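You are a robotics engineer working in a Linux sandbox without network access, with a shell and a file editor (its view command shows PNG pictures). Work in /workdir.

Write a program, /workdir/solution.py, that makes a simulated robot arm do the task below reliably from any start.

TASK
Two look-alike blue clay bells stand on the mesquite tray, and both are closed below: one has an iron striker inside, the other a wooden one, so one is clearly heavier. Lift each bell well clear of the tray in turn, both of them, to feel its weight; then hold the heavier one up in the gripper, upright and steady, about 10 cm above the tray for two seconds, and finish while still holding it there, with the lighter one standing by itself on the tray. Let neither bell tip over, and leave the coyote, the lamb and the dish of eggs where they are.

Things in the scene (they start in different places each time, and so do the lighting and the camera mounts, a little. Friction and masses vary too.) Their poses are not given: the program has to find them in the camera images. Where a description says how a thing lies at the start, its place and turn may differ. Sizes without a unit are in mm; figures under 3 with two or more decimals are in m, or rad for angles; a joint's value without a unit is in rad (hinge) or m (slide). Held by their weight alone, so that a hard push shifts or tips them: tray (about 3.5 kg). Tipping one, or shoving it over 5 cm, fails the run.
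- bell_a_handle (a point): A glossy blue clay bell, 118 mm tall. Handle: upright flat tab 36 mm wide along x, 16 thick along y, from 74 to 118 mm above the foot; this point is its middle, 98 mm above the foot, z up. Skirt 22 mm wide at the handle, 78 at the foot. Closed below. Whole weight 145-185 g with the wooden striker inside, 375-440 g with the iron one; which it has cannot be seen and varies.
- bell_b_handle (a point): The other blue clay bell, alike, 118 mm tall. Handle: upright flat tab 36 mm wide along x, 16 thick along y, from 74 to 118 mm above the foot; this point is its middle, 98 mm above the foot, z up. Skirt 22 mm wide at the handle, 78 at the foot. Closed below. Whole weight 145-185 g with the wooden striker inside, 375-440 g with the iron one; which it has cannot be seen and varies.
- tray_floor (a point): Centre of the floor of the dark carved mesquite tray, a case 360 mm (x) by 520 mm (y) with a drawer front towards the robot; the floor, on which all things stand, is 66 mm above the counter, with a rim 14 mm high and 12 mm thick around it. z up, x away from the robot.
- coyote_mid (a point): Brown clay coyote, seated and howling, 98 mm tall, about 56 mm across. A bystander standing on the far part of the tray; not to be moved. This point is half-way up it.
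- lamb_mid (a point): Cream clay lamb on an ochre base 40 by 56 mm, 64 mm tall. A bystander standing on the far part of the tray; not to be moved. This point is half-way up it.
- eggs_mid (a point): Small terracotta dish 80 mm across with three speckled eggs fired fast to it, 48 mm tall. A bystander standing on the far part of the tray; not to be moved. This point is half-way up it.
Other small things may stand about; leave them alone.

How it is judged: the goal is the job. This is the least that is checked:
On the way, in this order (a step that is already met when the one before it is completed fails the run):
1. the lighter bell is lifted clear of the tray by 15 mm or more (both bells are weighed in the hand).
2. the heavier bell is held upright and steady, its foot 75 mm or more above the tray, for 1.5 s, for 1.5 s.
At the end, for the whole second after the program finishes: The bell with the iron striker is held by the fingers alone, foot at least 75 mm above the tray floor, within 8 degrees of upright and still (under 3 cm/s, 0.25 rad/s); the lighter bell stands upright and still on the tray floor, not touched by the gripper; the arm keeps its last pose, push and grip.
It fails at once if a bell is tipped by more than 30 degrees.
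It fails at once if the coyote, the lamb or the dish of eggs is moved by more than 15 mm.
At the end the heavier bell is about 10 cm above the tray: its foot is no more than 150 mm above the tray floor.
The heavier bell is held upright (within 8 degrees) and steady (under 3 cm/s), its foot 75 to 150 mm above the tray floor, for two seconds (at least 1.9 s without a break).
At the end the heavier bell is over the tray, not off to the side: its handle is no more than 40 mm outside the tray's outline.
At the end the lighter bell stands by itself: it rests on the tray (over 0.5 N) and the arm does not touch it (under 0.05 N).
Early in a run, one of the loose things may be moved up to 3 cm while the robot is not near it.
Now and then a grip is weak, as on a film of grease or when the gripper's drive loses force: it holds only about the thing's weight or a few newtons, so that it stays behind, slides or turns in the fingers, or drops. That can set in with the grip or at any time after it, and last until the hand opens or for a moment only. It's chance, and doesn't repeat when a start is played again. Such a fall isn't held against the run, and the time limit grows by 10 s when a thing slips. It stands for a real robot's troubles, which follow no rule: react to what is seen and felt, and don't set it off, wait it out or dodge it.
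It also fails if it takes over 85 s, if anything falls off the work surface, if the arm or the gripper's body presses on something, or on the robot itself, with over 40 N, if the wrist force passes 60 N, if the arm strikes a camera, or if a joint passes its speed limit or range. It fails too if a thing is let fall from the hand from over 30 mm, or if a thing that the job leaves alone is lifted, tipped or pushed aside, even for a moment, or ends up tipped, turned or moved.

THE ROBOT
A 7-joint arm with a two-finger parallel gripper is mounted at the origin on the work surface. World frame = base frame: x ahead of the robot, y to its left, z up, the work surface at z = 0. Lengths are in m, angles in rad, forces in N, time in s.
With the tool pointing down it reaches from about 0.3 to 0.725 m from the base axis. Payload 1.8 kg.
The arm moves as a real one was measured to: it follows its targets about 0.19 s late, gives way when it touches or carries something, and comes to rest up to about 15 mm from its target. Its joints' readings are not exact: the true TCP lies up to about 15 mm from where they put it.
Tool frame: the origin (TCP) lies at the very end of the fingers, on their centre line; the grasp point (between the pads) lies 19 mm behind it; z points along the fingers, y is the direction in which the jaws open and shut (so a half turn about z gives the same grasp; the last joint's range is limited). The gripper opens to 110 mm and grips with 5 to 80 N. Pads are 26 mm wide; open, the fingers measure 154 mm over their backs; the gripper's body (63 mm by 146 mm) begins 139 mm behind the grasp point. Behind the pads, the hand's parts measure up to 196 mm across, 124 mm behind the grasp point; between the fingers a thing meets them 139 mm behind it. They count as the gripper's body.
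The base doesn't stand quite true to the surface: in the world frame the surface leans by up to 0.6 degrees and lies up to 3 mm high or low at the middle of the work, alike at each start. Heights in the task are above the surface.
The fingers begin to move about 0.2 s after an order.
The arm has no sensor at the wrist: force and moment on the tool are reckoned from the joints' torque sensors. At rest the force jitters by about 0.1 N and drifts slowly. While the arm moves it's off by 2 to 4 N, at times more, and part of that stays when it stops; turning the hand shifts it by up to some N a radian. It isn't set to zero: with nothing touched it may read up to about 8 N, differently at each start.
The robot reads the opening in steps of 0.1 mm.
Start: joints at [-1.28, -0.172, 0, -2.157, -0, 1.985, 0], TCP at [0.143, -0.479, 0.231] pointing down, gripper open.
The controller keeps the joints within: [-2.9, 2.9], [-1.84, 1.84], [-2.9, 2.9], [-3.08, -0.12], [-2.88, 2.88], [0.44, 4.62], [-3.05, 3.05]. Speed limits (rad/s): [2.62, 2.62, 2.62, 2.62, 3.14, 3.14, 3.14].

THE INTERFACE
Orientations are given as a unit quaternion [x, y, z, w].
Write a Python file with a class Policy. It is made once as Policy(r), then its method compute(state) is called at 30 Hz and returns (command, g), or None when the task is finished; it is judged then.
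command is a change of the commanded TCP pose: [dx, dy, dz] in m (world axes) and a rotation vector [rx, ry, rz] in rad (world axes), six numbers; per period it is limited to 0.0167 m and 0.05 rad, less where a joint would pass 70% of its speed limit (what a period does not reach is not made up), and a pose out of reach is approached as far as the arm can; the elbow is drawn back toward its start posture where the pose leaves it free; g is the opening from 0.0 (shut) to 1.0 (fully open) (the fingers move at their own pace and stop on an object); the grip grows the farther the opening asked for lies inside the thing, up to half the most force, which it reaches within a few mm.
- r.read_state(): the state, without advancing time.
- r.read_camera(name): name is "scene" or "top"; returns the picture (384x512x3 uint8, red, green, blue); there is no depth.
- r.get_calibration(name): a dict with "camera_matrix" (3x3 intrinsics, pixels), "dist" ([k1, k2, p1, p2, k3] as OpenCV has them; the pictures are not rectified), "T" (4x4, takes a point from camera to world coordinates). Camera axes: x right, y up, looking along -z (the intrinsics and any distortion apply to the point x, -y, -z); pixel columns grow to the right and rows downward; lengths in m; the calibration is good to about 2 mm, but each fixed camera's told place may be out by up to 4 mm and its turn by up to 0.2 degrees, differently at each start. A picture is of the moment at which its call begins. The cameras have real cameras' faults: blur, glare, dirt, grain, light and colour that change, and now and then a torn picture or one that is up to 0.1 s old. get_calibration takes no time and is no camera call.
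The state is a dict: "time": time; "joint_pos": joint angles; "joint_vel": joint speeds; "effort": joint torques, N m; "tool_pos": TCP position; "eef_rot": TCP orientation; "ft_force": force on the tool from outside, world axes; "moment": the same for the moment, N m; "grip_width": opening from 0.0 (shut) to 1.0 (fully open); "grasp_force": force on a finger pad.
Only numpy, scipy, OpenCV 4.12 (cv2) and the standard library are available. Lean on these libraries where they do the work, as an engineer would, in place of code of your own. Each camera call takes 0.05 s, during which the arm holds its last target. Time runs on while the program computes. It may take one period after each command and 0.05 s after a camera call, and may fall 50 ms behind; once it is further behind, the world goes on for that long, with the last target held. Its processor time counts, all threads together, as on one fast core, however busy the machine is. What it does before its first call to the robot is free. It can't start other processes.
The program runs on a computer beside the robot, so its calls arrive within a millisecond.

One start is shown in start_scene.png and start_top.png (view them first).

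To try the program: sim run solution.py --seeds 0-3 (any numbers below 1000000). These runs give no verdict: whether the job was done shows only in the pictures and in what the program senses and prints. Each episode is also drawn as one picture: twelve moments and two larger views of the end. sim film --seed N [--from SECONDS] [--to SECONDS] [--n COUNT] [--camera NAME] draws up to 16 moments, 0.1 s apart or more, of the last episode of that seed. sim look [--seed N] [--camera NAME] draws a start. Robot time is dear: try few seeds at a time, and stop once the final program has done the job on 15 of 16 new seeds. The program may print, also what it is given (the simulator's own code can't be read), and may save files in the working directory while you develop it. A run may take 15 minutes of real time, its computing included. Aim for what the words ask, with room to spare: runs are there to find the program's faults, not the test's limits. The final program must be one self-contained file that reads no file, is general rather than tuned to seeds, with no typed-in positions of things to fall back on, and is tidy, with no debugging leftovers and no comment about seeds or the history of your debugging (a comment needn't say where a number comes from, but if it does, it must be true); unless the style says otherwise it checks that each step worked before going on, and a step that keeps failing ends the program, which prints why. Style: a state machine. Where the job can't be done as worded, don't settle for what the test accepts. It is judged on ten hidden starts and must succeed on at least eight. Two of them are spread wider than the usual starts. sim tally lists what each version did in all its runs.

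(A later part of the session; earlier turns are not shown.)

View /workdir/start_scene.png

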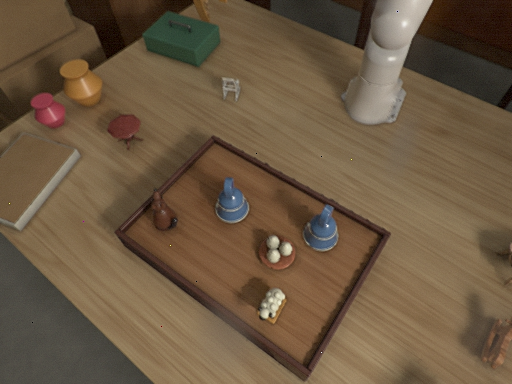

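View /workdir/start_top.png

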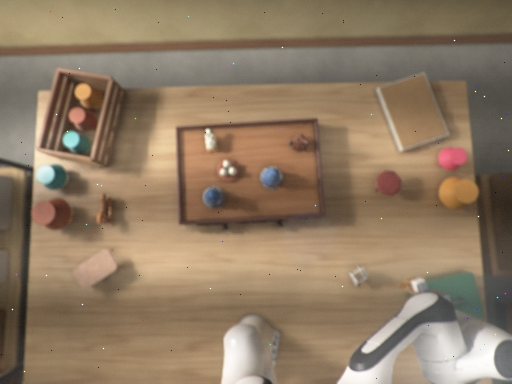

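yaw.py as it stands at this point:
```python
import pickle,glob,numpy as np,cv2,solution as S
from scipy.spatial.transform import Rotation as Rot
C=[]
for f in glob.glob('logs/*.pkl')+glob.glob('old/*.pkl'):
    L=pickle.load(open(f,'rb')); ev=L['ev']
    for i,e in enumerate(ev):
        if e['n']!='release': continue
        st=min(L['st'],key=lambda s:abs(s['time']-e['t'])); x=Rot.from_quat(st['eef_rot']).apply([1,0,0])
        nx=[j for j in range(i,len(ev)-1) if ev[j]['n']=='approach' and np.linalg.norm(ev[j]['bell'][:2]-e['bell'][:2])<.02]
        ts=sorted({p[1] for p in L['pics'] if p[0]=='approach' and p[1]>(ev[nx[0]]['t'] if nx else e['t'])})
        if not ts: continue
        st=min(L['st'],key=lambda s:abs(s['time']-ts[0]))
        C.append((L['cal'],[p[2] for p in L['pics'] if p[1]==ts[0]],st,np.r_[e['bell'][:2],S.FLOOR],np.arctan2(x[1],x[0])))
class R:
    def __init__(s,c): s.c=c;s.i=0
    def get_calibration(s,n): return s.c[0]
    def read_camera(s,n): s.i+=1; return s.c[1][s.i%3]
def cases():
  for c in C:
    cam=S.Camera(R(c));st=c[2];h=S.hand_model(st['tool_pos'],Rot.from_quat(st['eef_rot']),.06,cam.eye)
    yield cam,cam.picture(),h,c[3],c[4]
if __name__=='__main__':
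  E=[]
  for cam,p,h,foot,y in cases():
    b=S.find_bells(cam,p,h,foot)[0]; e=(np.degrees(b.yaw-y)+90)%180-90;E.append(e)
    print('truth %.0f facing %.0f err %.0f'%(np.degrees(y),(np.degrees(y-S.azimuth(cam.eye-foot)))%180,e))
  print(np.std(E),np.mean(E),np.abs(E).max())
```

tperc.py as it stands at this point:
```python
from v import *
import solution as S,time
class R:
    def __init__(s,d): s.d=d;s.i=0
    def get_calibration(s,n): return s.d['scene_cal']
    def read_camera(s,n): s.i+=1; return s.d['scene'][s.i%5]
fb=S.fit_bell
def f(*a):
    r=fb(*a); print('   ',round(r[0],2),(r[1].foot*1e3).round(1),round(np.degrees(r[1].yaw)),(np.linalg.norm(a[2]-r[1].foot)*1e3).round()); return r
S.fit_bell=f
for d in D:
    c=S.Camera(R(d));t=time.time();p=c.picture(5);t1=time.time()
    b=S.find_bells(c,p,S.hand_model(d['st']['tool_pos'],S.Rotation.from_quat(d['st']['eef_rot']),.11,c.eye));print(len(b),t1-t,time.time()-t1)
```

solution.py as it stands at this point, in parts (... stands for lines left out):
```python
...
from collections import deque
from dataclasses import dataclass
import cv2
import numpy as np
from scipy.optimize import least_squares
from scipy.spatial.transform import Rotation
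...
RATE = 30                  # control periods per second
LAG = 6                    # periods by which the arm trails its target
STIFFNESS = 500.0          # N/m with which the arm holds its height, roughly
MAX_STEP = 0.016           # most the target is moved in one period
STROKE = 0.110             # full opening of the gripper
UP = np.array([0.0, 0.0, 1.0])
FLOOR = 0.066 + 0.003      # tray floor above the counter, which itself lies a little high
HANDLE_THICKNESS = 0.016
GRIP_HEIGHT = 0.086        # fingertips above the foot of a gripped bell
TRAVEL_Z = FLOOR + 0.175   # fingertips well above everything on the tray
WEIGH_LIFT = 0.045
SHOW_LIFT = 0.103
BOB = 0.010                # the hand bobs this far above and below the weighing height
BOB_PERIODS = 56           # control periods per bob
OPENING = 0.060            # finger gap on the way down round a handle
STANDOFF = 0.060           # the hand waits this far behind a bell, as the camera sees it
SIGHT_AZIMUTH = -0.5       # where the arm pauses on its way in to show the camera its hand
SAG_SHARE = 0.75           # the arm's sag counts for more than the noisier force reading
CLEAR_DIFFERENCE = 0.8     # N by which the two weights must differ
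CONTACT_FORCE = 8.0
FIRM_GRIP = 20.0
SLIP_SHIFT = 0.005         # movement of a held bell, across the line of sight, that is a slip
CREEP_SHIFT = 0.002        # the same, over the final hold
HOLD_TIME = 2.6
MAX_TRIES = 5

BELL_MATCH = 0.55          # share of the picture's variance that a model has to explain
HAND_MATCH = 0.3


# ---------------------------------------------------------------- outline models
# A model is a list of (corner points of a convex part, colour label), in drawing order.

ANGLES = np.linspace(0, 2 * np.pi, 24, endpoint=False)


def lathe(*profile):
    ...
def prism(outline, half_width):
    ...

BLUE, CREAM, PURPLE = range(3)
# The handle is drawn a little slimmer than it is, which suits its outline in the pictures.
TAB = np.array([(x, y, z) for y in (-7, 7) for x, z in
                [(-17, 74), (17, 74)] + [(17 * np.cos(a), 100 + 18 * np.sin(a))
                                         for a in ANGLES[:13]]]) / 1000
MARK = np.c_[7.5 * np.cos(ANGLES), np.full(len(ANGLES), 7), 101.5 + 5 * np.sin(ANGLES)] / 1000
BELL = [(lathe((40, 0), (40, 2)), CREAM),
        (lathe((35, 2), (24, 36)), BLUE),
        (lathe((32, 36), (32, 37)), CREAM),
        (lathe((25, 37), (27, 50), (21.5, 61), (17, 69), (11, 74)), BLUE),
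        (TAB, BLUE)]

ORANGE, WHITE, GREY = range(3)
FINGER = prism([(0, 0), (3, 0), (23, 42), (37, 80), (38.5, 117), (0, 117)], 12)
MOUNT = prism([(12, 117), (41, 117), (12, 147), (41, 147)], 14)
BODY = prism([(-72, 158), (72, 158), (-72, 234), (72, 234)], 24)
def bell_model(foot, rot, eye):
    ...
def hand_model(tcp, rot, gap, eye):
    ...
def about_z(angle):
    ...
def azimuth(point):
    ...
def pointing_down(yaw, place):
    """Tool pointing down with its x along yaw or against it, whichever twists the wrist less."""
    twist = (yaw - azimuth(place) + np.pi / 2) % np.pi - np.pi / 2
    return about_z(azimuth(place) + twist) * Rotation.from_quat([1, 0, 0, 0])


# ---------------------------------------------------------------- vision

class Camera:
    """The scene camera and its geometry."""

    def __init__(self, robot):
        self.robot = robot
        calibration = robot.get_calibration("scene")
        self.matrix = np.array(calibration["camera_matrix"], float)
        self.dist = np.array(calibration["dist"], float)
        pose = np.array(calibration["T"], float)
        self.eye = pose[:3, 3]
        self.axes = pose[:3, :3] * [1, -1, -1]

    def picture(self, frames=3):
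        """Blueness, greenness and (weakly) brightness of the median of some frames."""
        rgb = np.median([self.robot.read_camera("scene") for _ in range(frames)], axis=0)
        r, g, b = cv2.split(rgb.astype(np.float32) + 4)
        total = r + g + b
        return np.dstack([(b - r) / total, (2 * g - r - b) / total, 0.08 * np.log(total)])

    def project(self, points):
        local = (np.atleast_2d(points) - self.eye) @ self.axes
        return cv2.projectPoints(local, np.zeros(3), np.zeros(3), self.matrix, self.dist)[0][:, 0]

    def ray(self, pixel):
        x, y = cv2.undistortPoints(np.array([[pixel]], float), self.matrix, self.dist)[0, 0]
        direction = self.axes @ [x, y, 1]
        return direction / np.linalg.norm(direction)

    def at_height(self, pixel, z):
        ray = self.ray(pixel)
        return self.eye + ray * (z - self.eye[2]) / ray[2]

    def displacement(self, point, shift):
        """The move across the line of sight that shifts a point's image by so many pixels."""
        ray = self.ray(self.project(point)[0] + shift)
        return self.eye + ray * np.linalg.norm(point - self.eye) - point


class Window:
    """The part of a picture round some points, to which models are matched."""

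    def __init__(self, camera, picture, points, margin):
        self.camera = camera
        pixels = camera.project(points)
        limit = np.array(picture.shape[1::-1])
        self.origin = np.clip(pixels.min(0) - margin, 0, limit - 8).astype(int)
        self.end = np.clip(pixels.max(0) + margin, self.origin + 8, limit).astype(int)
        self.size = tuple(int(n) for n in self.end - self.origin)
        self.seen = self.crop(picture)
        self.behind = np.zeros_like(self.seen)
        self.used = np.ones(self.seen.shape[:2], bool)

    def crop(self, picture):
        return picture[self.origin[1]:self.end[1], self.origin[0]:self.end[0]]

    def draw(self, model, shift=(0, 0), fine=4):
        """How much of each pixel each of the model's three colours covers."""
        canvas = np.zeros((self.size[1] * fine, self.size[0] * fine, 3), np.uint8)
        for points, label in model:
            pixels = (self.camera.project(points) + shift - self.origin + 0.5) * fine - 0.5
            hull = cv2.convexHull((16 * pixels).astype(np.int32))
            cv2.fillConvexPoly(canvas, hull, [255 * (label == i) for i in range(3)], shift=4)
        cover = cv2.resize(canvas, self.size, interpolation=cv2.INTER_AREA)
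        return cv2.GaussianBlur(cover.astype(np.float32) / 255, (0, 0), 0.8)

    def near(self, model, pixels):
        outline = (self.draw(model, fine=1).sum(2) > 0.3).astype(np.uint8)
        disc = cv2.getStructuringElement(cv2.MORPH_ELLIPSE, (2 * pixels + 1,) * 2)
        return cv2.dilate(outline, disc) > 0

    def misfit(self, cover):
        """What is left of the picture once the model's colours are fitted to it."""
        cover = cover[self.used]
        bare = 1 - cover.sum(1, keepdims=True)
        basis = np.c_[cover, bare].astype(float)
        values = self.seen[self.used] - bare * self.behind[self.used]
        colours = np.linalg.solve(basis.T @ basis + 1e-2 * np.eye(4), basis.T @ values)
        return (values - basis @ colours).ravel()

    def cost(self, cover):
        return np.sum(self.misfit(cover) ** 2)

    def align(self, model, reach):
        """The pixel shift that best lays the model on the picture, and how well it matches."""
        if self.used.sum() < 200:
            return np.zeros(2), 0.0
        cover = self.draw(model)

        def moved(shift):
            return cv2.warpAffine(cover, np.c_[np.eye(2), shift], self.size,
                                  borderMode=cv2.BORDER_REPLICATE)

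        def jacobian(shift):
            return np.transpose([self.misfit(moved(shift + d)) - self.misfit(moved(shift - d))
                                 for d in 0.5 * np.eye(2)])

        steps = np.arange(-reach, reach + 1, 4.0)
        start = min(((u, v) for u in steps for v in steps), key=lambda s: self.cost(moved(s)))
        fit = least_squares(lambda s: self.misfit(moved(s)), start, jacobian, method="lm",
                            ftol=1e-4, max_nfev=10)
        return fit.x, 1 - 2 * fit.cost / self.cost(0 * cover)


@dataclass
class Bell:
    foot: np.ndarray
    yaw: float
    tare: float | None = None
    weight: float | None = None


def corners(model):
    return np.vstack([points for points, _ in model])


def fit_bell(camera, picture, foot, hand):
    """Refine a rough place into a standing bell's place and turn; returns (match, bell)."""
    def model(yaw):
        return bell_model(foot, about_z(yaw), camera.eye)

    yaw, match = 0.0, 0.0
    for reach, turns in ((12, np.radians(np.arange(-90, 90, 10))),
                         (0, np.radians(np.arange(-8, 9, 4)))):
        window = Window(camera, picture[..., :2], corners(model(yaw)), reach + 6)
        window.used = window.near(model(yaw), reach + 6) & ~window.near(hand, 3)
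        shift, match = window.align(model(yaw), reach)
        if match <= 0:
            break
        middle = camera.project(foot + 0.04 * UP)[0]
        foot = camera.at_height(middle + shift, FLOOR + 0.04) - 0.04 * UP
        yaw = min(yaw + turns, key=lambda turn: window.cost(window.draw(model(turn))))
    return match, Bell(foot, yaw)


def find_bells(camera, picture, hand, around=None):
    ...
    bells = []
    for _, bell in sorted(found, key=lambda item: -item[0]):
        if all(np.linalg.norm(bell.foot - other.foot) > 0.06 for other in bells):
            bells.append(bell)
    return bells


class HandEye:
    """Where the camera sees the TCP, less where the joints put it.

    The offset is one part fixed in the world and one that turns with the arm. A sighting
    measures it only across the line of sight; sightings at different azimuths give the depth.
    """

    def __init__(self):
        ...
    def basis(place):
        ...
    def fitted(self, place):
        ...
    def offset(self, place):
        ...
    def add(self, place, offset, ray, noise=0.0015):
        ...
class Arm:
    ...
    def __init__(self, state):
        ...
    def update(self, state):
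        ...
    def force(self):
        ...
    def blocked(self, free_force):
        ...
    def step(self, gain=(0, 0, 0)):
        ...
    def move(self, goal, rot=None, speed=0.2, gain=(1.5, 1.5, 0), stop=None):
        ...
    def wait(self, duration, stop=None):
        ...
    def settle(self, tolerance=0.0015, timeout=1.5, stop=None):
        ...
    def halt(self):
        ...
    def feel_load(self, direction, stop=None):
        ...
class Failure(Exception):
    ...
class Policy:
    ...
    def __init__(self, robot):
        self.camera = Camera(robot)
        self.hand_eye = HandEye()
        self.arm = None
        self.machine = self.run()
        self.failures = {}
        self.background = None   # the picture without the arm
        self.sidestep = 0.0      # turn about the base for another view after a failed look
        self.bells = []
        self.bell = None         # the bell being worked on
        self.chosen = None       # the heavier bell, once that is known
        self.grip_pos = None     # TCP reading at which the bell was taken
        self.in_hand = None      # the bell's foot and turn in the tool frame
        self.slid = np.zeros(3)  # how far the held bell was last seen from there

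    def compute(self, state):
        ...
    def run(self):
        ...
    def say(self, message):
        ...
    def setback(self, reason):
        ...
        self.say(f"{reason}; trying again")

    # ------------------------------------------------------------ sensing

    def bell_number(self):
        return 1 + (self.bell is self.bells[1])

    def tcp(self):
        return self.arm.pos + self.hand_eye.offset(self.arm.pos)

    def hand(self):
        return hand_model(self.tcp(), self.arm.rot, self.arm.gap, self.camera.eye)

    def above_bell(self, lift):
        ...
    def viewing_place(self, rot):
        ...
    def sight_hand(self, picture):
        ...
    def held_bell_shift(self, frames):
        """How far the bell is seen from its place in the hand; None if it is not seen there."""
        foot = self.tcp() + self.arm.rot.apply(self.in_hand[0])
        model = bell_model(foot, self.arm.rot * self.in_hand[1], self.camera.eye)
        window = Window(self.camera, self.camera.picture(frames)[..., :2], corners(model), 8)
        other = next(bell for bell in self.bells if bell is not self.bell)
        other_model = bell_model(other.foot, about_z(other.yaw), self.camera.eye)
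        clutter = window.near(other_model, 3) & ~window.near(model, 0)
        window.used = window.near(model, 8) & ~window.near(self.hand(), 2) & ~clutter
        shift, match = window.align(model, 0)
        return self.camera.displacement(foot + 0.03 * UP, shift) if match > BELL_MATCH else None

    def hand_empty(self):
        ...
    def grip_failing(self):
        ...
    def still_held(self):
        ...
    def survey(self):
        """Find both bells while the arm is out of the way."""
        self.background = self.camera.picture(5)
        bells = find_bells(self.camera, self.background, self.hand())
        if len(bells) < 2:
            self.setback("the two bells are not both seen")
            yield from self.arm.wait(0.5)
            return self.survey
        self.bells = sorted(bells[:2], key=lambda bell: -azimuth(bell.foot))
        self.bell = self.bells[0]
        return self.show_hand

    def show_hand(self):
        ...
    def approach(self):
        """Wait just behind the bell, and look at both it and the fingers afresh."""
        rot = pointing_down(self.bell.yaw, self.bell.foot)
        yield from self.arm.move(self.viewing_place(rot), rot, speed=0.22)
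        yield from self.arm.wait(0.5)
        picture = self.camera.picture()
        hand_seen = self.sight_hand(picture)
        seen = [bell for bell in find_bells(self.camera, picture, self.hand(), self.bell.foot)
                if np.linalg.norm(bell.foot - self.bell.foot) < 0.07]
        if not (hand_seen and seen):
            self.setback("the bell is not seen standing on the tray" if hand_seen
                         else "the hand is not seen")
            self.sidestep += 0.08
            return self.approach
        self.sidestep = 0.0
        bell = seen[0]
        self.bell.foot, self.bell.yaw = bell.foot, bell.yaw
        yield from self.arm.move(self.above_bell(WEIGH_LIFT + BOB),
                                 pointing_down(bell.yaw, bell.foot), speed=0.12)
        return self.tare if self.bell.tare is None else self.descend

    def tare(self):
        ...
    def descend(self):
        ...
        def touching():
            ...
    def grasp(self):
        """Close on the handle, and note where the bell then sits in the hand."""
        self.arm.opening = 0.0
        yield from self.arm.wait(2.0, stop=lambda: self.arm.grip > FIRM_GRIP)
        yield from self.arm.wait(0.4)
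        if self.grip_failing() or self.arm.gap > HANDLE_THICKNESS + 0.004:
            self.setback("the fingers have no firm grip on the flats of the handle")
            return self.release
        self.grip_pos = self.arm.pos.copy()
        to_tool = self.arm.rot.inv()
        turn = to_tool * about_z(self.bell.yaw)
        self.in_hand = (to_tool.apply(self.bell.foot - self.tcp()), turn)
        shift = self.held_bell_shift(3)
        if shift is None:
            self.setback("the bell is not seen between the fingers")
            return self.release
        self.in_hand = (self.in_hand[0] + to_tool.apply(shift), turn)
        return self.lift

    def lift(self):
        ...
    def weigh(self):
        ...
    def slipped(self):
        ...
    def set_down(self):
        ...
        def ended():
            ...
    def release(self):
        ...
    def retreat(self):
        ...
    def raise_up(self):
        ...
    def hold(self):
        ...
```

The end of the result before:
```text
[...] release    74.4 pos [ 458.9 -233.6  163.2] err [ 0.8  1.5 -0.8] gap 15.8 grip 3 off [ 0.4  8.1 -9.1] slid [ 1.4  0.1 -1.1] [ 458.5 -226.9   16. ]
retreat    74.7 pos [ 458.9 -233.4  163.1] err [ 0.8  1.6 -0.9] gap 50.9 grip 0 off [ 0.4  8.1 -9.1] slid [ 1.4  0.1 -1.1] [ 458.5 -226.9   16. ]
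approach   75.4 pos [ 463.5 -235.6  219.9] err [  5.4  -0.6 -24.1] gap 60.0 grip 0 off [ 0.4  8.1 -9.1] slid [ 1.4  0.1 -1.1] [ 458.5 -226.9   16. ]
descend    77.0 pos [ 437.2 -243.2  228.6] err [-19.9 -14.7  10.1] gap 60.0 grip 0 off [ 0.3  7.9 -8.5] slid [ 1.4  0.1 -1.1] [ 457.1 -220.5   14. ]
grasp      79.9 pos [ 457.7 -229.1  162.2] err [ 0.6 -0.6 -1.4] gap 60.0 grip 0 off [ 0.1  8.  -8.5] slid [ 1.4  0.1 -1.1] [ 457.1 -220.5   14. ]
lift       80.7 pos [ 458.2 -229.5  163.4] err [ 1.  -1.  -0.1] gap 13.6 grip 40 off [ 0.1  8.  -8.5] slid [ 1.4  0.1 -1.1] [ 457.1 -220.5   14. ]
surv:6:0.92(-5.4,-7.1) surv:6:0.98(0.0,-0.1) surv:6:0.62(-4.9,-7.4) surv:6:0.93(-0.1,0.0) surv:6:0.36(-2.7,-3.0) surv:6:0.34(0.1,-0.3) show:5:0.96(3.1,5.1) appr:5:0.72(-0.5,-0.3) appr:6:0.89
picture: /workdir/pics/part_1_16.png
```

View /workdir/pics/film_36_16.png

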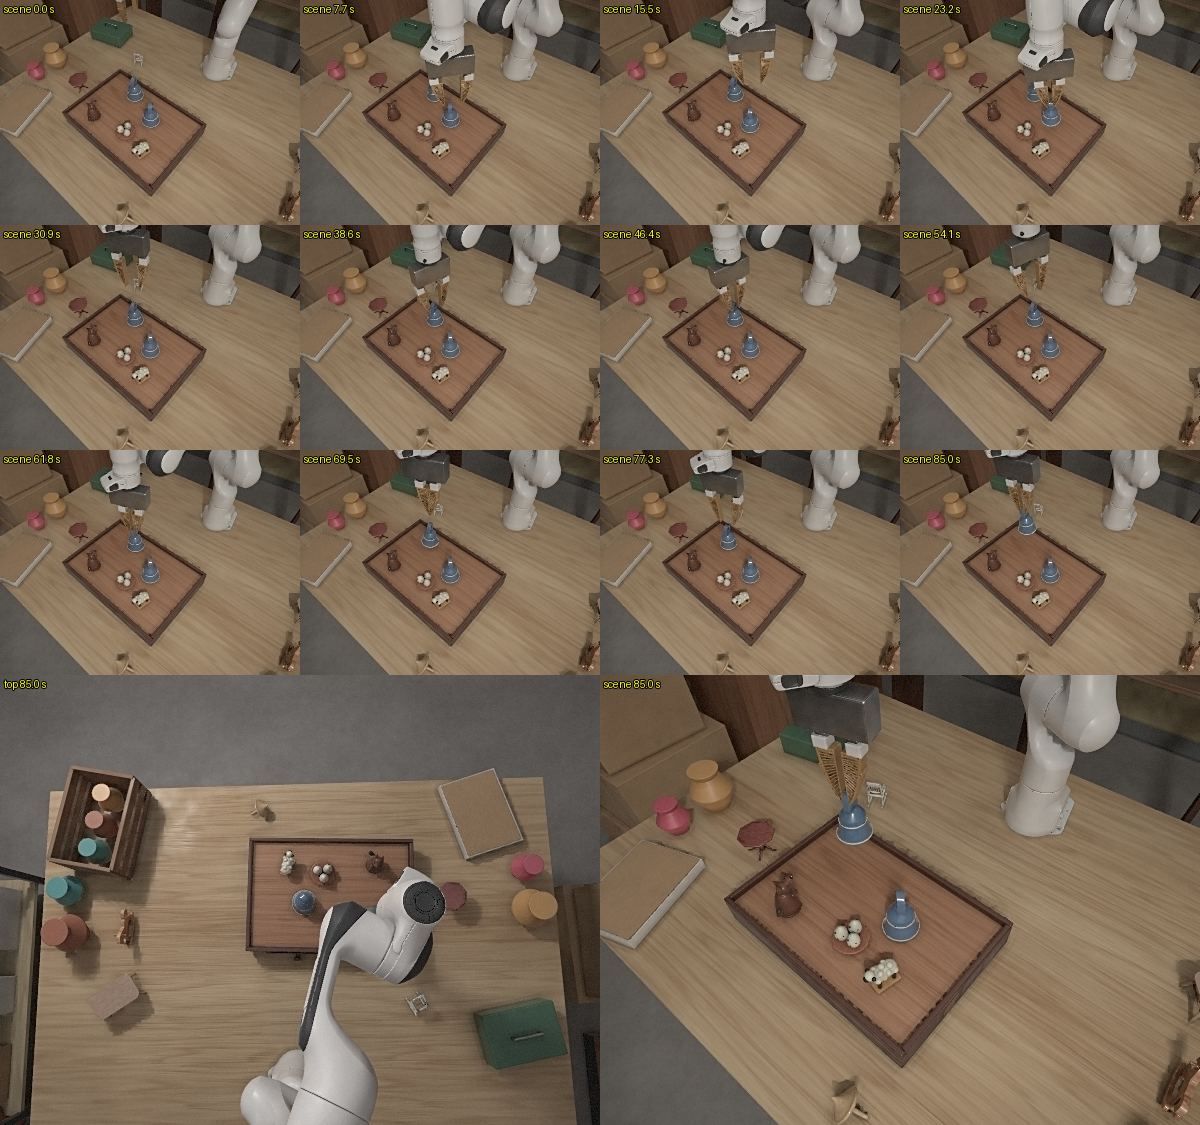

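```bash
cd /workdir; cat > yaw4.py <<'E'
import pickle,glob,numpy as np,cv2,solution as S
from yaw import R,Rot
np.set_printoptions(precision=2,suppress=True,linewidth=200)
def cases():
  for f in sorted(glob.glob('logs/*.pkl')+glob.glob('old/*.pkl')):
    L=pickle.load(open(f,'rb')); ev=L['ev']
    for i,e in enumerate(ev[:-1]):
        if e['n']!='approach' or ev[i+1]['n']=='approach': continue
        t=min(p[1] for p in L['pics'] if p[0]=='approach' and p[1]>e['t'])
        st=min(L['st'],key=lambda s:abs(s['time']-t)); cam=S.Camera(R((L['cal'],[p[2] for p in L['pics'] if p[1]==t])))
        b=ev[i+1]['bell'];y=b[2] if not('26840' in f and 30<t<56) else .33
        yield f,t,cam,cam.picture(),S.hand_model(st['tool_pos'],Rot.from_quat(st['eef_rot']),.06,cam.eye),np.r_[b[:2],S.FLOOR],y
if __name__=='__main__':
  out=[]
  for f,t,cam,p,h,foot,y in cases():
    b=S.fit_bell(cam,p,foot,h)[1]; r=[]
    ts=y+np.radians(np.arange(-90,90,6)); far=np.abs(ts-y)>.4
    M=lambda t:S.bell_model(b.foot,S.about_z(t),cam.eye)
    for w in((1,1,0),(1,1,1),(1,2.5,0),(1,2.5,2),(.5,2.5,3)):
        q=p*np.float32(w)
        top=[(b.foot+S.lathe((19,80),(19,118)),0)]
        W=S.Window(cam,q,top[0][0],6);W.used=W.near(top,3)&~W.near(h,3)
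        c=np.array([W.cost(W.draw(M(t))) for t in ts]); r.append(c[far].min()/c[~far].min())
    out.append(r)
    if min(r)<1.15: print(f,round(t),'facing %.0f'%((np.degrees(y-S.azimuth(cam.eye-foot)))%180),round(np.degrees(b.yaw-y)),np.array(r))
  print(len(out),np.percentile(out,[0,5,25,50],axis=0))
E
OMP_NUM_THREADS=1 python yaw4.py
python - <<'E'
import pickle,cv2,numpy as np
L=pickle.load(open('/workdir/logs/26840.pkl','rb'))
ims=[p[2] for p in L['pics'] if p[0]=='approach' and 30<p[1]<34]
cv2.imwrite('/workdir/z.png',cv2.resize(np.median(ims,0).astype(np.uint8)[90:200,170:290,::-1],None,fx=7,fy=7,interpolation=cv2.INTER_CUBIC))
E
```

View /workdir/z.png

```text
logs/26840.pkl 30 facing 153 57 [0.93 0.95 1.07 1.06 1.08]
logs/26840.pkl 42 facing 153 57 [0.94 0.95 1.1  1.08 1.08]
logs/26840.pkl 48 facing 153 57 [0.94 0.95 1.08 1.07 1.08]
logs/26840.pkl 55 facing 153 -3 [1.07 1.06 1.15 1.13 1.1 ]
logs/26840.pkl 71 facing 148 0 [1.4  1.34 1.3  1.23 1.1 ]
logs/26840.pkl 76 facing 146 0 [1.38 1.33 1.29 1.23 1.11]
logs/26841.pkl 5 facing 165 0 [1.14 1.1  1.08 1.06 1.03]
logs/26841.pkl 16 facing 165 0 [1.33 1.23 1.26 1.14 1.06]
logs/26841.pkl 39 facing 141 0 [1.59 1.48 1.37 1.28 1.15]
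logs/26841.pkl 54 facing 165 0 [1.35 1.24 1.27 1.15 1.06]
logs/26841.pkl 64 facing 18 -30 [1.02 1.01 1.   1.   0.97]
old/11764.pkl 5 facing 96 10 [1.15 1.12 1.07 1.05 1.03]
old/11821.pkl 5 facing 5 4 [1.68 1.59 1.22 1.18 1.05]
old/11821.pkl 23 facing 99 6 [1.1  1.09 1.09 1.09 1.08]
old/11821.pkl 40 facing 4 6 [1.87 1.76 1.28 1.24 1.07]
old/2261.pkl 23 facing 139 -10 [1.07 1.05 1.04 1.02 1.01]
old/2262.pkl 5 facing 13 6 [1.49 1.4  1.34 1.22 1.  ]
old/2263.pkl 5 facing 144 -6 [1.29 1.23 1.2  1.14 1.08]
old/2263.pkl 41 facing 147 -6 [1.36 1.28 1.21 1.15 1.07]
old/2265.pkl 21 facing 139 -18 [1.01 1.01 0.93 0.95 0.93]
old/22860.pkl 29 facing 137 -14 [1.05 1.04 1.03 1.02 1.01]
old/22864.pkl 8 facing 167 -6 [1.41 1.36 1.28 1.22 1.1 ]
old/22864.pkl 26 facing 4 4 [1.3  1.25 1.12 1.09 1.03]
old/22864.pkl 34 facing 2 2 [2.15 1.96 1.56 1.41 1.12]
old/22865.pkl 6 facing 19 6 [1.89 1.62 1.38 1.25 1.07]
old/22865.pkl 24 facing 140 -6 [1.27 1.23 1.29 1.2  1.11]
old/22865.pkl 41 facing 15 4 [1.71 1.5  1.39 1.24 1.09]
old/22866.pkl 4 facing 101 4 [1.1  1.09 1.04 1.04 1.02]
old/22866.pkl 21 facing 112 -2 [1.1  1.09 1.09 1.08 1.05]
50 [[0.93 0.95 0.93 0.95 0.93]
 [0.97 0.98 1.03 1.02 1.01]
 [1.18 1.14 1.13 1.1  1.07]
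 [1.39 1.34 1.33 1.24 1.11]]
```

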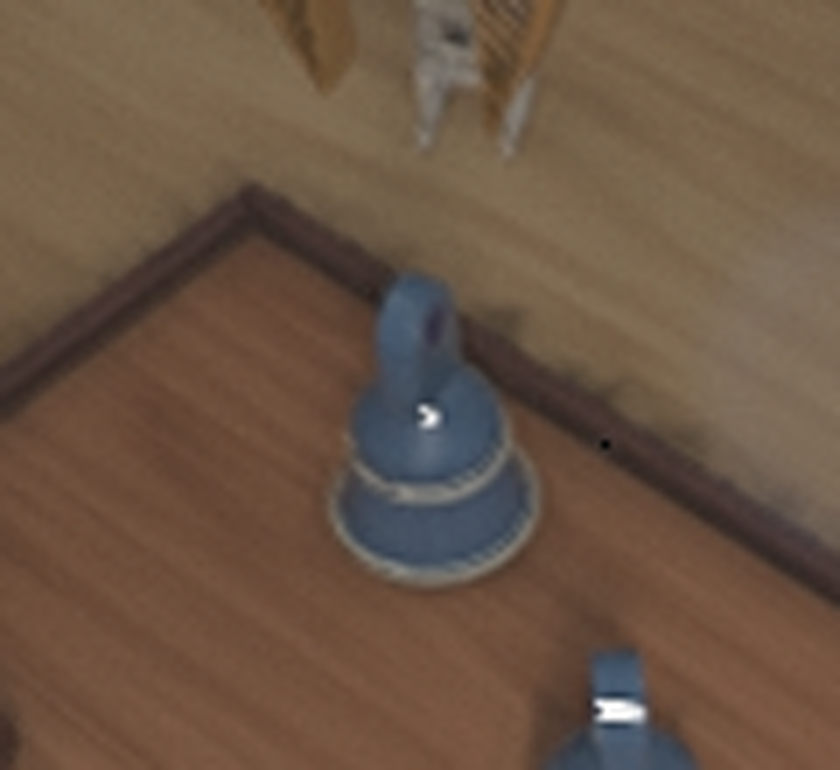

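```bash
cd /workdir; cat > yaw5.py <<'E'
from yaw4 import *
import yaw as Y
cols=[]
def scores(cam,p,h,foot,y):
    b=S.fit_bell(cam,p,foot,h)[1]
    ts=y+np.radians(np.arange(-90,90,3))
    M=lambda t:S.bell_model(b.foot,S.about_z(t),cam.eye)
    top=[(b.foot+S.lathe((19,80),(19,118)),0)]
    W=S.Window(cam,p,top[0][0],8);W.used=W.near(top,3)&~W.near(h,3)
    cov=[W.draw(M(t)) for t in ts];C=[]
    c=cov[30][W.used]
    if c[:,2].sum()>12: X=np.c_[c[:,0]+c[:,2],c[:,2],np.ones(len(c))];cols.append(np.linalg.lstsq(X,W.seen[W.used],rcond=None)[0][1])
    inp=np.dstack([cv2.inpaint(np.ascontiguousarray(np.clip(128+W.seen[...,k]*250,0,255).astype(np.uint8)),W.near(M(y),3).astype(np.uint8),3,cv2.INPAINT_NS) for k in range(2)]).astype(float)/250
    for w,ip,k in((1,0,1),(2,0,1),(3,0,1),(2,1,1),(2,0,1.5),(3,0,.7)):
        cs=[]
        for c in cov:
            c=c[W.used];bare=1-c.sum(1,keepdims=True);v=W.seen[W.used][:,:2]-c[:,2:]*k*np.array([.1,-.4])-ip*bare*inp[W.used]
            X=np.c_[1-bare,bare];cs.append((((v-X@np.linalg.lstsq(X,v,rcond=None)[0])*[1,w])**2).sum())
        C.append(cs)
    return ts,np.array(C),S.azimuth(cam.eye-foot)
out=[]
for f,t,cam,p,h,foot,y in cases():
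    ts,C,az=scores(cam,p,h,foot,y); d=lambda a:np.abs((ts-a+np.pi/2)%np.pi-np.pi/2)
    m=2*az-y
    if d(m)[30]>.6:
        r=C[:,d(m)<.2].min(1)/C[:,d(y)<.3].min(1);out.append(r)
        if r.min()<1.2: print(f,round(t),round(np.degrees(y-az)%180),r)
print(np.percentile(out,[0,5,25,50],axis=0));print(np.median(cols,0),np.std(cols,0))
E=[]
for cam,p,h,foot,y in Y.cases():
    b=S.find_bells(cam,p,h,foot)[0]
    ts,C,az=scores(cam,p,h,b.foot,y);e=np.degrees(ts[C.argmin(1)]-y)
    if np.linalg.norm(b.foot-foot)<.008 and np.abs(e).min()<40:E.append(e)
    if np.abs(e).max()>8: print(e,np.linalg.norm(b.foot-foot).round(3))
print(len(E),np.sqrt(np.mean(np.square(E),0)),np.abs(E).max(0))
E
OMP_NUM_THREADS=1 python yaw5.py
```

```text
logs/26840.pkl 30 153 [1.1  1.31 1.42 1.65 1.37 1.36]
logs/26840.pkl 42 153 [1.12 1.37 1.5  1.77 1.49 1.42]
logs/26840.pkl 48 153 [1.11 1.32 1.42 1.67 1.39 1.37]
logs/26841.pkl 64 18 [0.98 0.96 0.97 0.84 0.98 0.96]
old/22866.pkl 21 112 [1.13 1.17 1.18 1.24 1.25 1.11]
[[0.98 0.96 0.97 0.84 0.98 0.96]
 [1.1  1.19 1.23 1.32 1.28 1.16]
 [1.45 1.61 1.6  1.93 1.6  1.58]
 [1.9  2.08 2.52 2.81 2.07 2.05]]
[ 0.11 -0.35 -0.05] [0.05 0.05 0.01]
[-3. -9. -9. -9. -9. -9.] 0.002
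[-57. -48. -42. -54. -39. -54.] 0.0
[-57. -51. -45. -51. -36. -51.] 0.0
[-51. -51. -45. -51. -39. -51.] 0.001
[ 3.  6. 12.  6. 21.  6.] 0.039
[ 3. 12. 18.  9. 24.  9.] 0.007
[3. 3. 6. 3. 9. 3.] 0.017
[3. 3. 6. 3. 9. 3.] 0.002
[3. 3. 3. 3. 9. 3.] 0.005
[ 6.  9.  9.  9. 18.  6.] 0.002
[3. 3. 3. 3. 9. 3.] 0.004
[-3. -6. -9. -6. -9. -6.] 0.003
[-3.  0.  3.  0.  9.  0.] 0.002
[ 0.  6. 12.  6. 21.  0.] 0.001
[ 0.  0. 12.  0. 12.  0.] 0.002
[-6. -6. -6. -6. -6. -9.] 0.002
[0. 3. 3. 0. 9. 0.] 0.003
[-3. -6. -6. -3. -9. -3.] 0.004
32 [17.18 15.98 14.82 16.47 14.62 16.43] [57. 51. 45. 54. 39. 54.]
```

```bash
cd /workdir; python - <<'E'
s=open('solution.py').read()
def rep(a,b):
    global s
    assert s.count(a)==1,a
    s=s.replace(a,b)
a=s.index("def fit_bell(");b=s.index("class HandEye")
s=s[:a]+'''def fit_turn(camera, picture, foot, hand, wrong_turns=()):
    """The turn of a standing bell's handle, other than those already found wrong.

    The outline alone hardly tells a turn from its mirror image; the purple mark does.
    """
    handle = [(foot + lathe((19, 80), (19, 118)), BLUE)]
    whole = handle + bell_model(foot, about_z(0), camera.eye)
    window = Window(camera, picture[..., :2], corners(handle), 8)
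    used = window.near(handle, 3) & ~window.near(hand, 3)
    hidden = window.near(whole, 2).astype(np.uint8)
    levels = np.clip(128 + 250 * window.seen, 0, 255).astype(np.uint8)
    behind = np.dstack([cv2.inpaint(c, hidden, 3, cv2.INPAINT_NS) for c in cv2.split(levels)]) / 250

    def cost(yaw):
        cover = window.draw(bell_model(foot, about_z(yaw), camera.eye))[used]
        bare = 1 - cover.sum(1, keepdims=True)
        basis = np.c_[1 - bare, bare]
        values = window.seen[used] - cover[:, [PURPLE]] * MARK_TINT - bare * behind[used]
        left = values - basis @ np.linalg.lstsq(basis, values, rcond=None)[0]
        return np.sum((left * [1, 2]) ** 2)

    turns = [yaw for yaw in np.radians(np.arange(-90, 90, 3))
             if all(abs(np.sin(yaw - wrong)) > 0.25 for wrong in wrong_turns)]
    return min(turns, key=cost)


def fit_bell(camera, picture, foot, hand):
    """Refine a rough place into a standing bell's place and turn; returns (match, bell)."""
    yaw = 0.0
    for reach in (12, 0):
        model = bell_model(foot, about_z(yaw), camera.eye)
        window = Window(camera, picture[..., :2], corners(model), reach + 6)
        window.used = window.near(model, reach + 6) & ~window.near(hand, 3)
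        shift, match = window.align(model, reach)
        if match < BELL_MATCH / 2:
            break
        middle = camera.project(foot + 0.04 * UP)[0]
        foot = camera.at_height(middle + shift, FLOOR + 0.04) - 0.04 * UP
        yaw = fit_turn(camera, picture, foot, hand)
    return match, Bell(foot, yaw)


def find_bells(camera, picture, hand):
    """The standing bells within the arm's reach, best match first."""
    smooth = cv2.GaussianBlur(picture, (0, 0), 2.5)
    blueness = np.where(smooth[..., 1] < 0.15, smooth[..., 0], -1)
    peaks = (blueness == cv2.dilate(blueness, np.ones((25, 25)))) & (blueness > -0.05)
    places = [camera.at_height((u, v), FLOOR + 0.07) - 0.07 * UP
              for v, u in sorted(zip(*np.nonzero(peaks)), key=lambda peak: -blueness[peak])]
    places = [p for p in places if 0.28 < np.hypot(*p[:2]) < 0.75 and abs(azimuth(p)) < 1.0]
    fits = [fit_bell(camera, picture, place, hand) for place in places[:MAX_CANDIDATES]]
    bells = []
    for match, bell in sorted(fits, key=lambda fit: -fit[0]):
        if match > BELL_MATCH and all(bell.distance(other) > 0.06 for other in bells):
            bells.append(bell)
    return bells


'''+s[b:]
rep('''    weight: float | None = None
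''','''    weight: float | None = None

    def distance(self, other):
        return np.linalg.norm(self.foot - other.foot)
''')
rep("HAND_MATCH = 0.3\n","HAND_MATCH = 0.3\nMAX_CANDIDATES = 5         # blue spots that are tried as bells\n")
rep("BELL = [(lathe((40, 0)","MARK_TINT = np.array([0.1, -0.35])  # its blueness and greenness, less those of the glaze\nBELL = [(lathe((40, 0)")
rep('''        seen = [bell for bell in find_bells(self.camera, picture, self.hand(), self.bell.foot)
                if np.linalg.norm(bell.foot - self.bell.foot) < 0.07]
''','''        seen = [bell for bell in find_bells(self.camera, picture, self.hand())
                if bell.distance(self.bell) < min(0.15, bell.distance(self.other_bell()))]
''')
rep('''        bell = seen[0]
        self.bell.foot, self.bell.yaw = bell.foot, bell.yaw
''','''        bell = self.bell
        bell.foot = seen[0].foot
        bell.yaw = fit_turn(self.camera, picture, bell.foot, self.hand(), self.wrong_turns)
''')
rep('''        other = next(bell for bell in self.bells if bell is not self.bell)
''','''        other = self.other_bell()
''')
rep('''    def tcp(self):''','''    def other_bell(self):
        return next(bell for bell in self.bells if bell is not self.bell)

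    def tcp(self):''')
rep('''        self.grip_pos = None ''','''        self.wrong_turns = []    # turns at which the fingers jammed on this bell's handle
        self.grip_pos = None ''')
rep('''        if self.grip_failing() or self.arm.gap > HANDLE_THICKNESS + 0.004:
            self.setback("the fingers have no firm grip on the flats of the handle")
            return self.release
''','''        if self.arm.gap > HANDLE_THICKNESS + 0.004:
            self.setback("the fingers did not close on the flats of the handle")
            self.wrong_turns.append(self.bell.yaw)
            return self.release
        self.wrong_turns = []
        if self.grip_failing():
            self.setback("the grip is weak or empty")
            return self.release
''')
open('solution.py','w').write(s)
E
cat > yaw6.py <<'E'
from yaw4 import *
import time
T=[];tt=[]
for f,t,cam,p,h,foot,y in cases():
    t0=time.time();bs=S.find_bells(cam,p,h);tt.append(time.time()-t0)
    b=min(bs,key=lambda b:np.linalg.norm(b.foot-foot))
    rgb=np.clip(np.exp(p[...,2:]/.08)*np.dstack([(1-p[...,1])/3+p[...,0]/2+p[...,1]/6,(1+p[...,1])/3,(1-p[...,1])/3-p[...,0]/2+p[...,1]/6])*1.5,0,255).astype(np.uint8)
    o=np.round(cam.project(b.foot+.09*S.UP)[0]).astype(int)-19
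    im=cv2.resize(rgb[o[1]:o[1]+38,o[0]:o[0]+38],None,fx=5,fy=5,interpolation=cv2.INTER_CUBIC)
    for q,l in S.bell_model(b.foot,S.about_z(b.yaw),cam.eye)[-2:]:
        cv2.polylines(im,[cv2.convexHull(((cam.project(q)-o+.5)*5).astype(np.int32))],True,(0,255,0))
    cv2.putText(im,'%s %d n%d e%d'%(f[-9:-4],t,len(bs),(np.degrees(b.yaw-y)+90)%180-90),(2,185),0,.45,(0,255,255));T.append(im)
print(np.mean(tt),max(tt))
while len(T)%10:T.append(T[0]*0)
cv2.imwrite('z.png',np.vstack([np.hstack(T[i:i+10]) for i in range(0,len(T),10)]))
E
OMP_NUM_THREADS=1 python yaw6.py; python tperc.py | grep -v "^ " | cut -c1-1 | xargs
```

View /workdir/z.png

```text
0.8611120319366455 1.615407943725586
2 2 2 2 2 2 2 2 2 2 2 2
```

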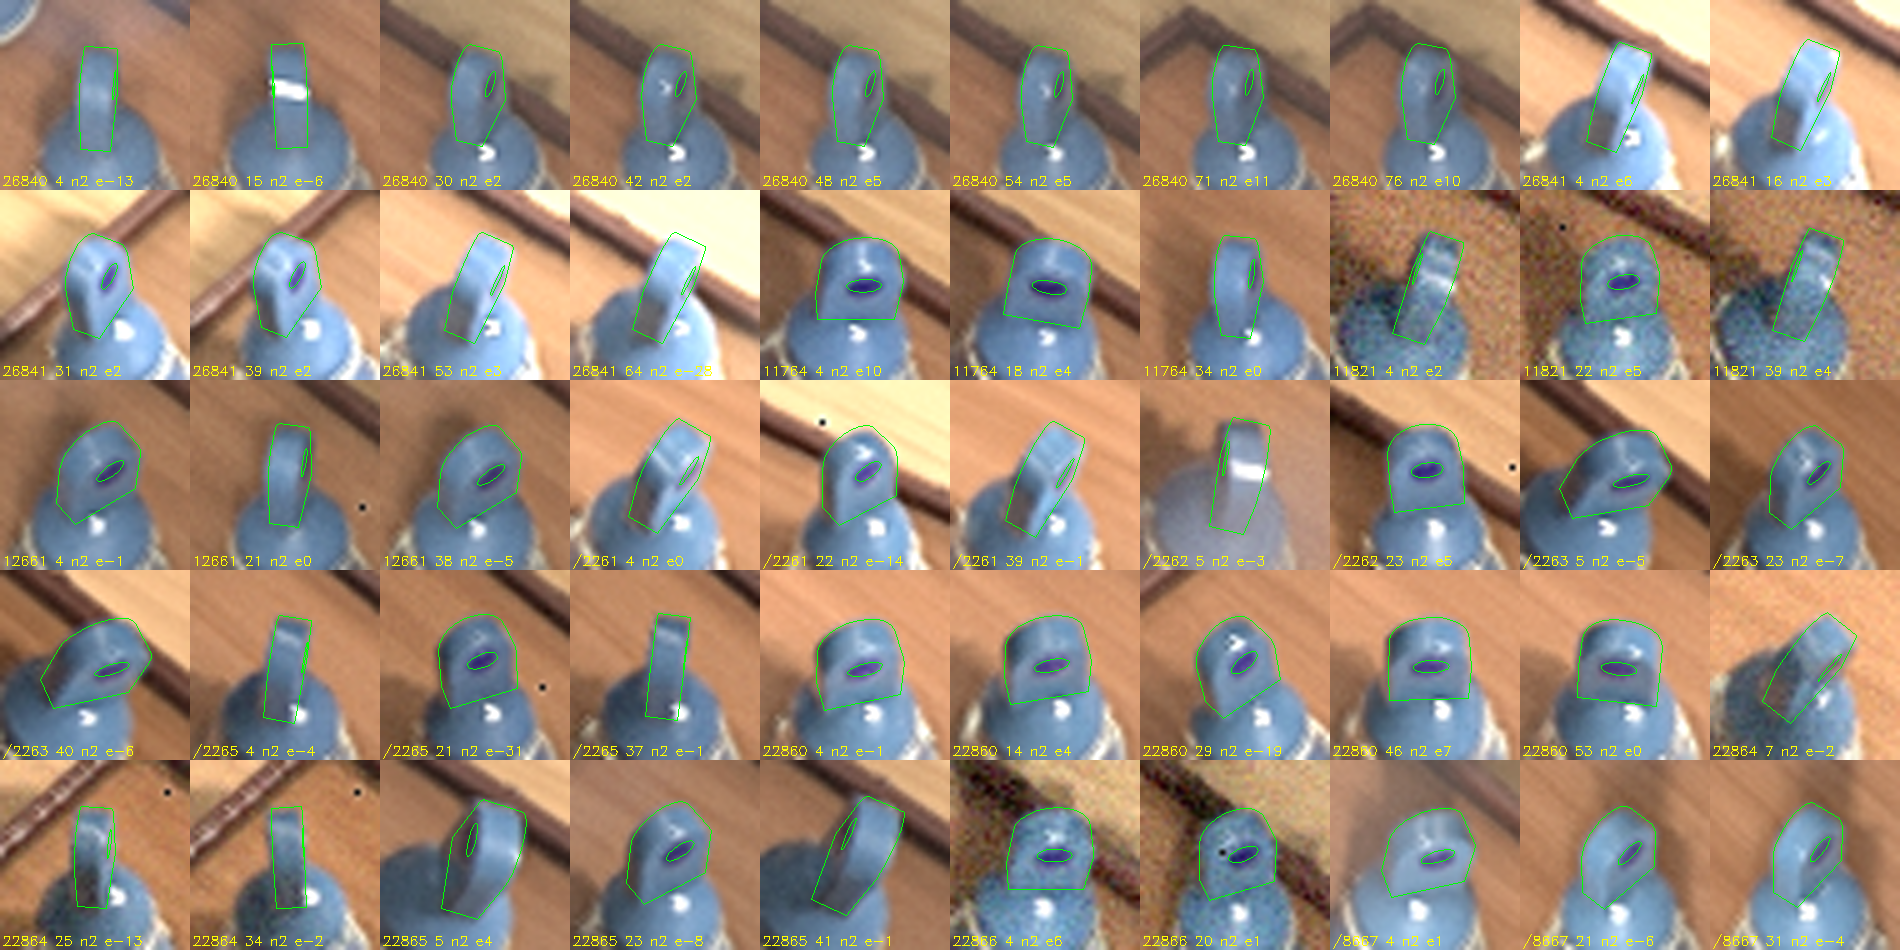

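```bash
cd /workdir; python - <<'E'
s=open('solution.py').read()
def rep(a,b):
    global s
    assert s.count(a)==1,a
    s=s.replace(a,b)
rep('''hand, wrong_turns=()):
    """The turn of a standing bell's handle, other than those already found wrong.''','''hand, step=3, wrong_turns=()):
    """The turn of a standing bell's handle, tried every step degrees, bar those found wrong.''')
rep("np.arange(-90, 90, 3)","np.arange(-90, 90, step)")
rep("yaw = fit_turn(camera, picture, foot, hand)\n","yaw = fit_turn(camera, picture, foot, hand, step=15)\n")
rep("bell.foot, self.hand(), self.wrong_turns)","bell.foot, self.hand(),\n                            wrong_turns=self.wrong_turns)")
open('solution.py','w').write(s)
E
OMP_NUM_THREADS=1 python yaw6.py; awk 'length>100' solution.py; sim run solution.py --seeds 100-107 | tee r1.txt
```

```text
0.3951405000686645 0.7220938205718994
seed 100: ran (60.64 s, 1.86 s of it while the program computed)
  peaks (forces smoothed over 0.04 s; joint_speed as a share of its limit): {'wrist_N': 4.88, 'joint_speed': 0.24}
  printed:
    13.4 s: the grip is weak or empty; trying again.
    25.0 s: bell 1 weighs about 4.2 N.
    42.8 s: bell 2 weighs about 1.7 N.
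    59.3 s: holding bell 1, the heavier one.
seed 101: ran (52.93 s, 1.4 s of it while the program computed)
  peaks (forces smoothed over 0.04 s; joint_speed as a share of its limit): {'wrist_N': 4.81, 'joint_speed': 0.33}
  printed:
    16.7 s: bell 1 weighs about 3.7 N.
    34.6 s: bell 2 weighs about 1.7 N.
    51.6 s: holding bell 1, the heavier one.
seed 102: ran (51.99 s, 1.19 s of it while the program computed)
  peaks (forces smoothed over 0.04 s; joint_speed as a share of its limit): {'wrist_N': 4.64, 'joint_speed': 0.22}
  printed:
    16.5 s: bell 1 weighs about 3.9 N.
    34.1 s: bell 2 weighs about 1.7 N.
    50.6 s: holding bell 1, the heavier one.
seed 103: ran (41.02 s, 0.9 s of it while the program computed)
  peaks (forces smoothed over 0.04 s; joint_speed as a share of its limit): {'wrist_N': 4.76, 'joint_speed': 0.3}
  printed:
    17.0 s: bell 1 weighs about 1.5 N.
    35.3 s: bell 2 weighs about 3.7 N.
    39.7 s: holding bell 2, the heavier one.
seed 104: ran (41.11 s, 1.16 s of it while the program computed)
  peaks (forces smoothed over 0.04 s; joint_speed as a share of its limit): {'wrist_N': 4.83, 'joint_speed': 0.26}
  printed:
    16.9 s: bell 1 weighs about 1.3 N.
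    35.4 s: bell 2 weighs about 4.1 N.
    39.8 s: holding bell 2, the heavier one.
seed 105: ran (39.76 s, 0.78 s of it while the program computed)
  peaks (forces smoothed over 0.04 s; joint_speed as a share of its limit): {'wrist_N': 4.83, 'joint_speed': 0.4}
  printed:
    16.3 s: bell 1 weighs about 1.6 N.
    34.0 s: bell 2 weighs about 3.9 N.
    38.4 s: holding bell 2, the heavier one.
seed 106: ran (46.13 s, 1.26 s of it while the program computed)
  peaks (forces smoothed over 0.04 s; joint_speed as a share of its limit): {'wrist_N': 5.02, 'joint_speed': 0.35}
  printed:
    11.3 s: the grip is weak or empty; trying again.
    23.4 s: bell 1 weighs about 1.7 N.
    40.4 s: bell 2 weighs about 4.1 N.
    44.8 s: holding bell 2, the heavier one.
seed 107: ran (52.48 s, 1.18 s of it while the program computed)
  peaks (forces smoothed over 0.04 s; joint_speed as a share of its limit): {'wrist_N': 4.67, 'joint_speed': 0.29}
  printed:
    16.6 s: bell 1 weighs about 4.0 N.
    34.2 s: bell 2 weighs about 1.2 N.
    51.1 s: holding bell 1, the heavier one.
seed 100 drawn, picture: /workdir/pics/film_44_100.png
seed 101 drawn, picture: /workdir/pics/film_44_101.png
seed 102 drawn, picture: /workdir/pics/film_44_102.png
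seed 103 drawn, picture: /workdir/pics/film_44_103.png
seed 104 drawn, picture: /workdir/pics/film_44_104.png
seed 105 drawn, picture: /workdir/pics/film_44_105.png
seed 106 drawn, picture: /workdir/pics/film_44_106.png
seed 107 drawn, picture: /workdir/pics/film_44_107.png
8 run
```

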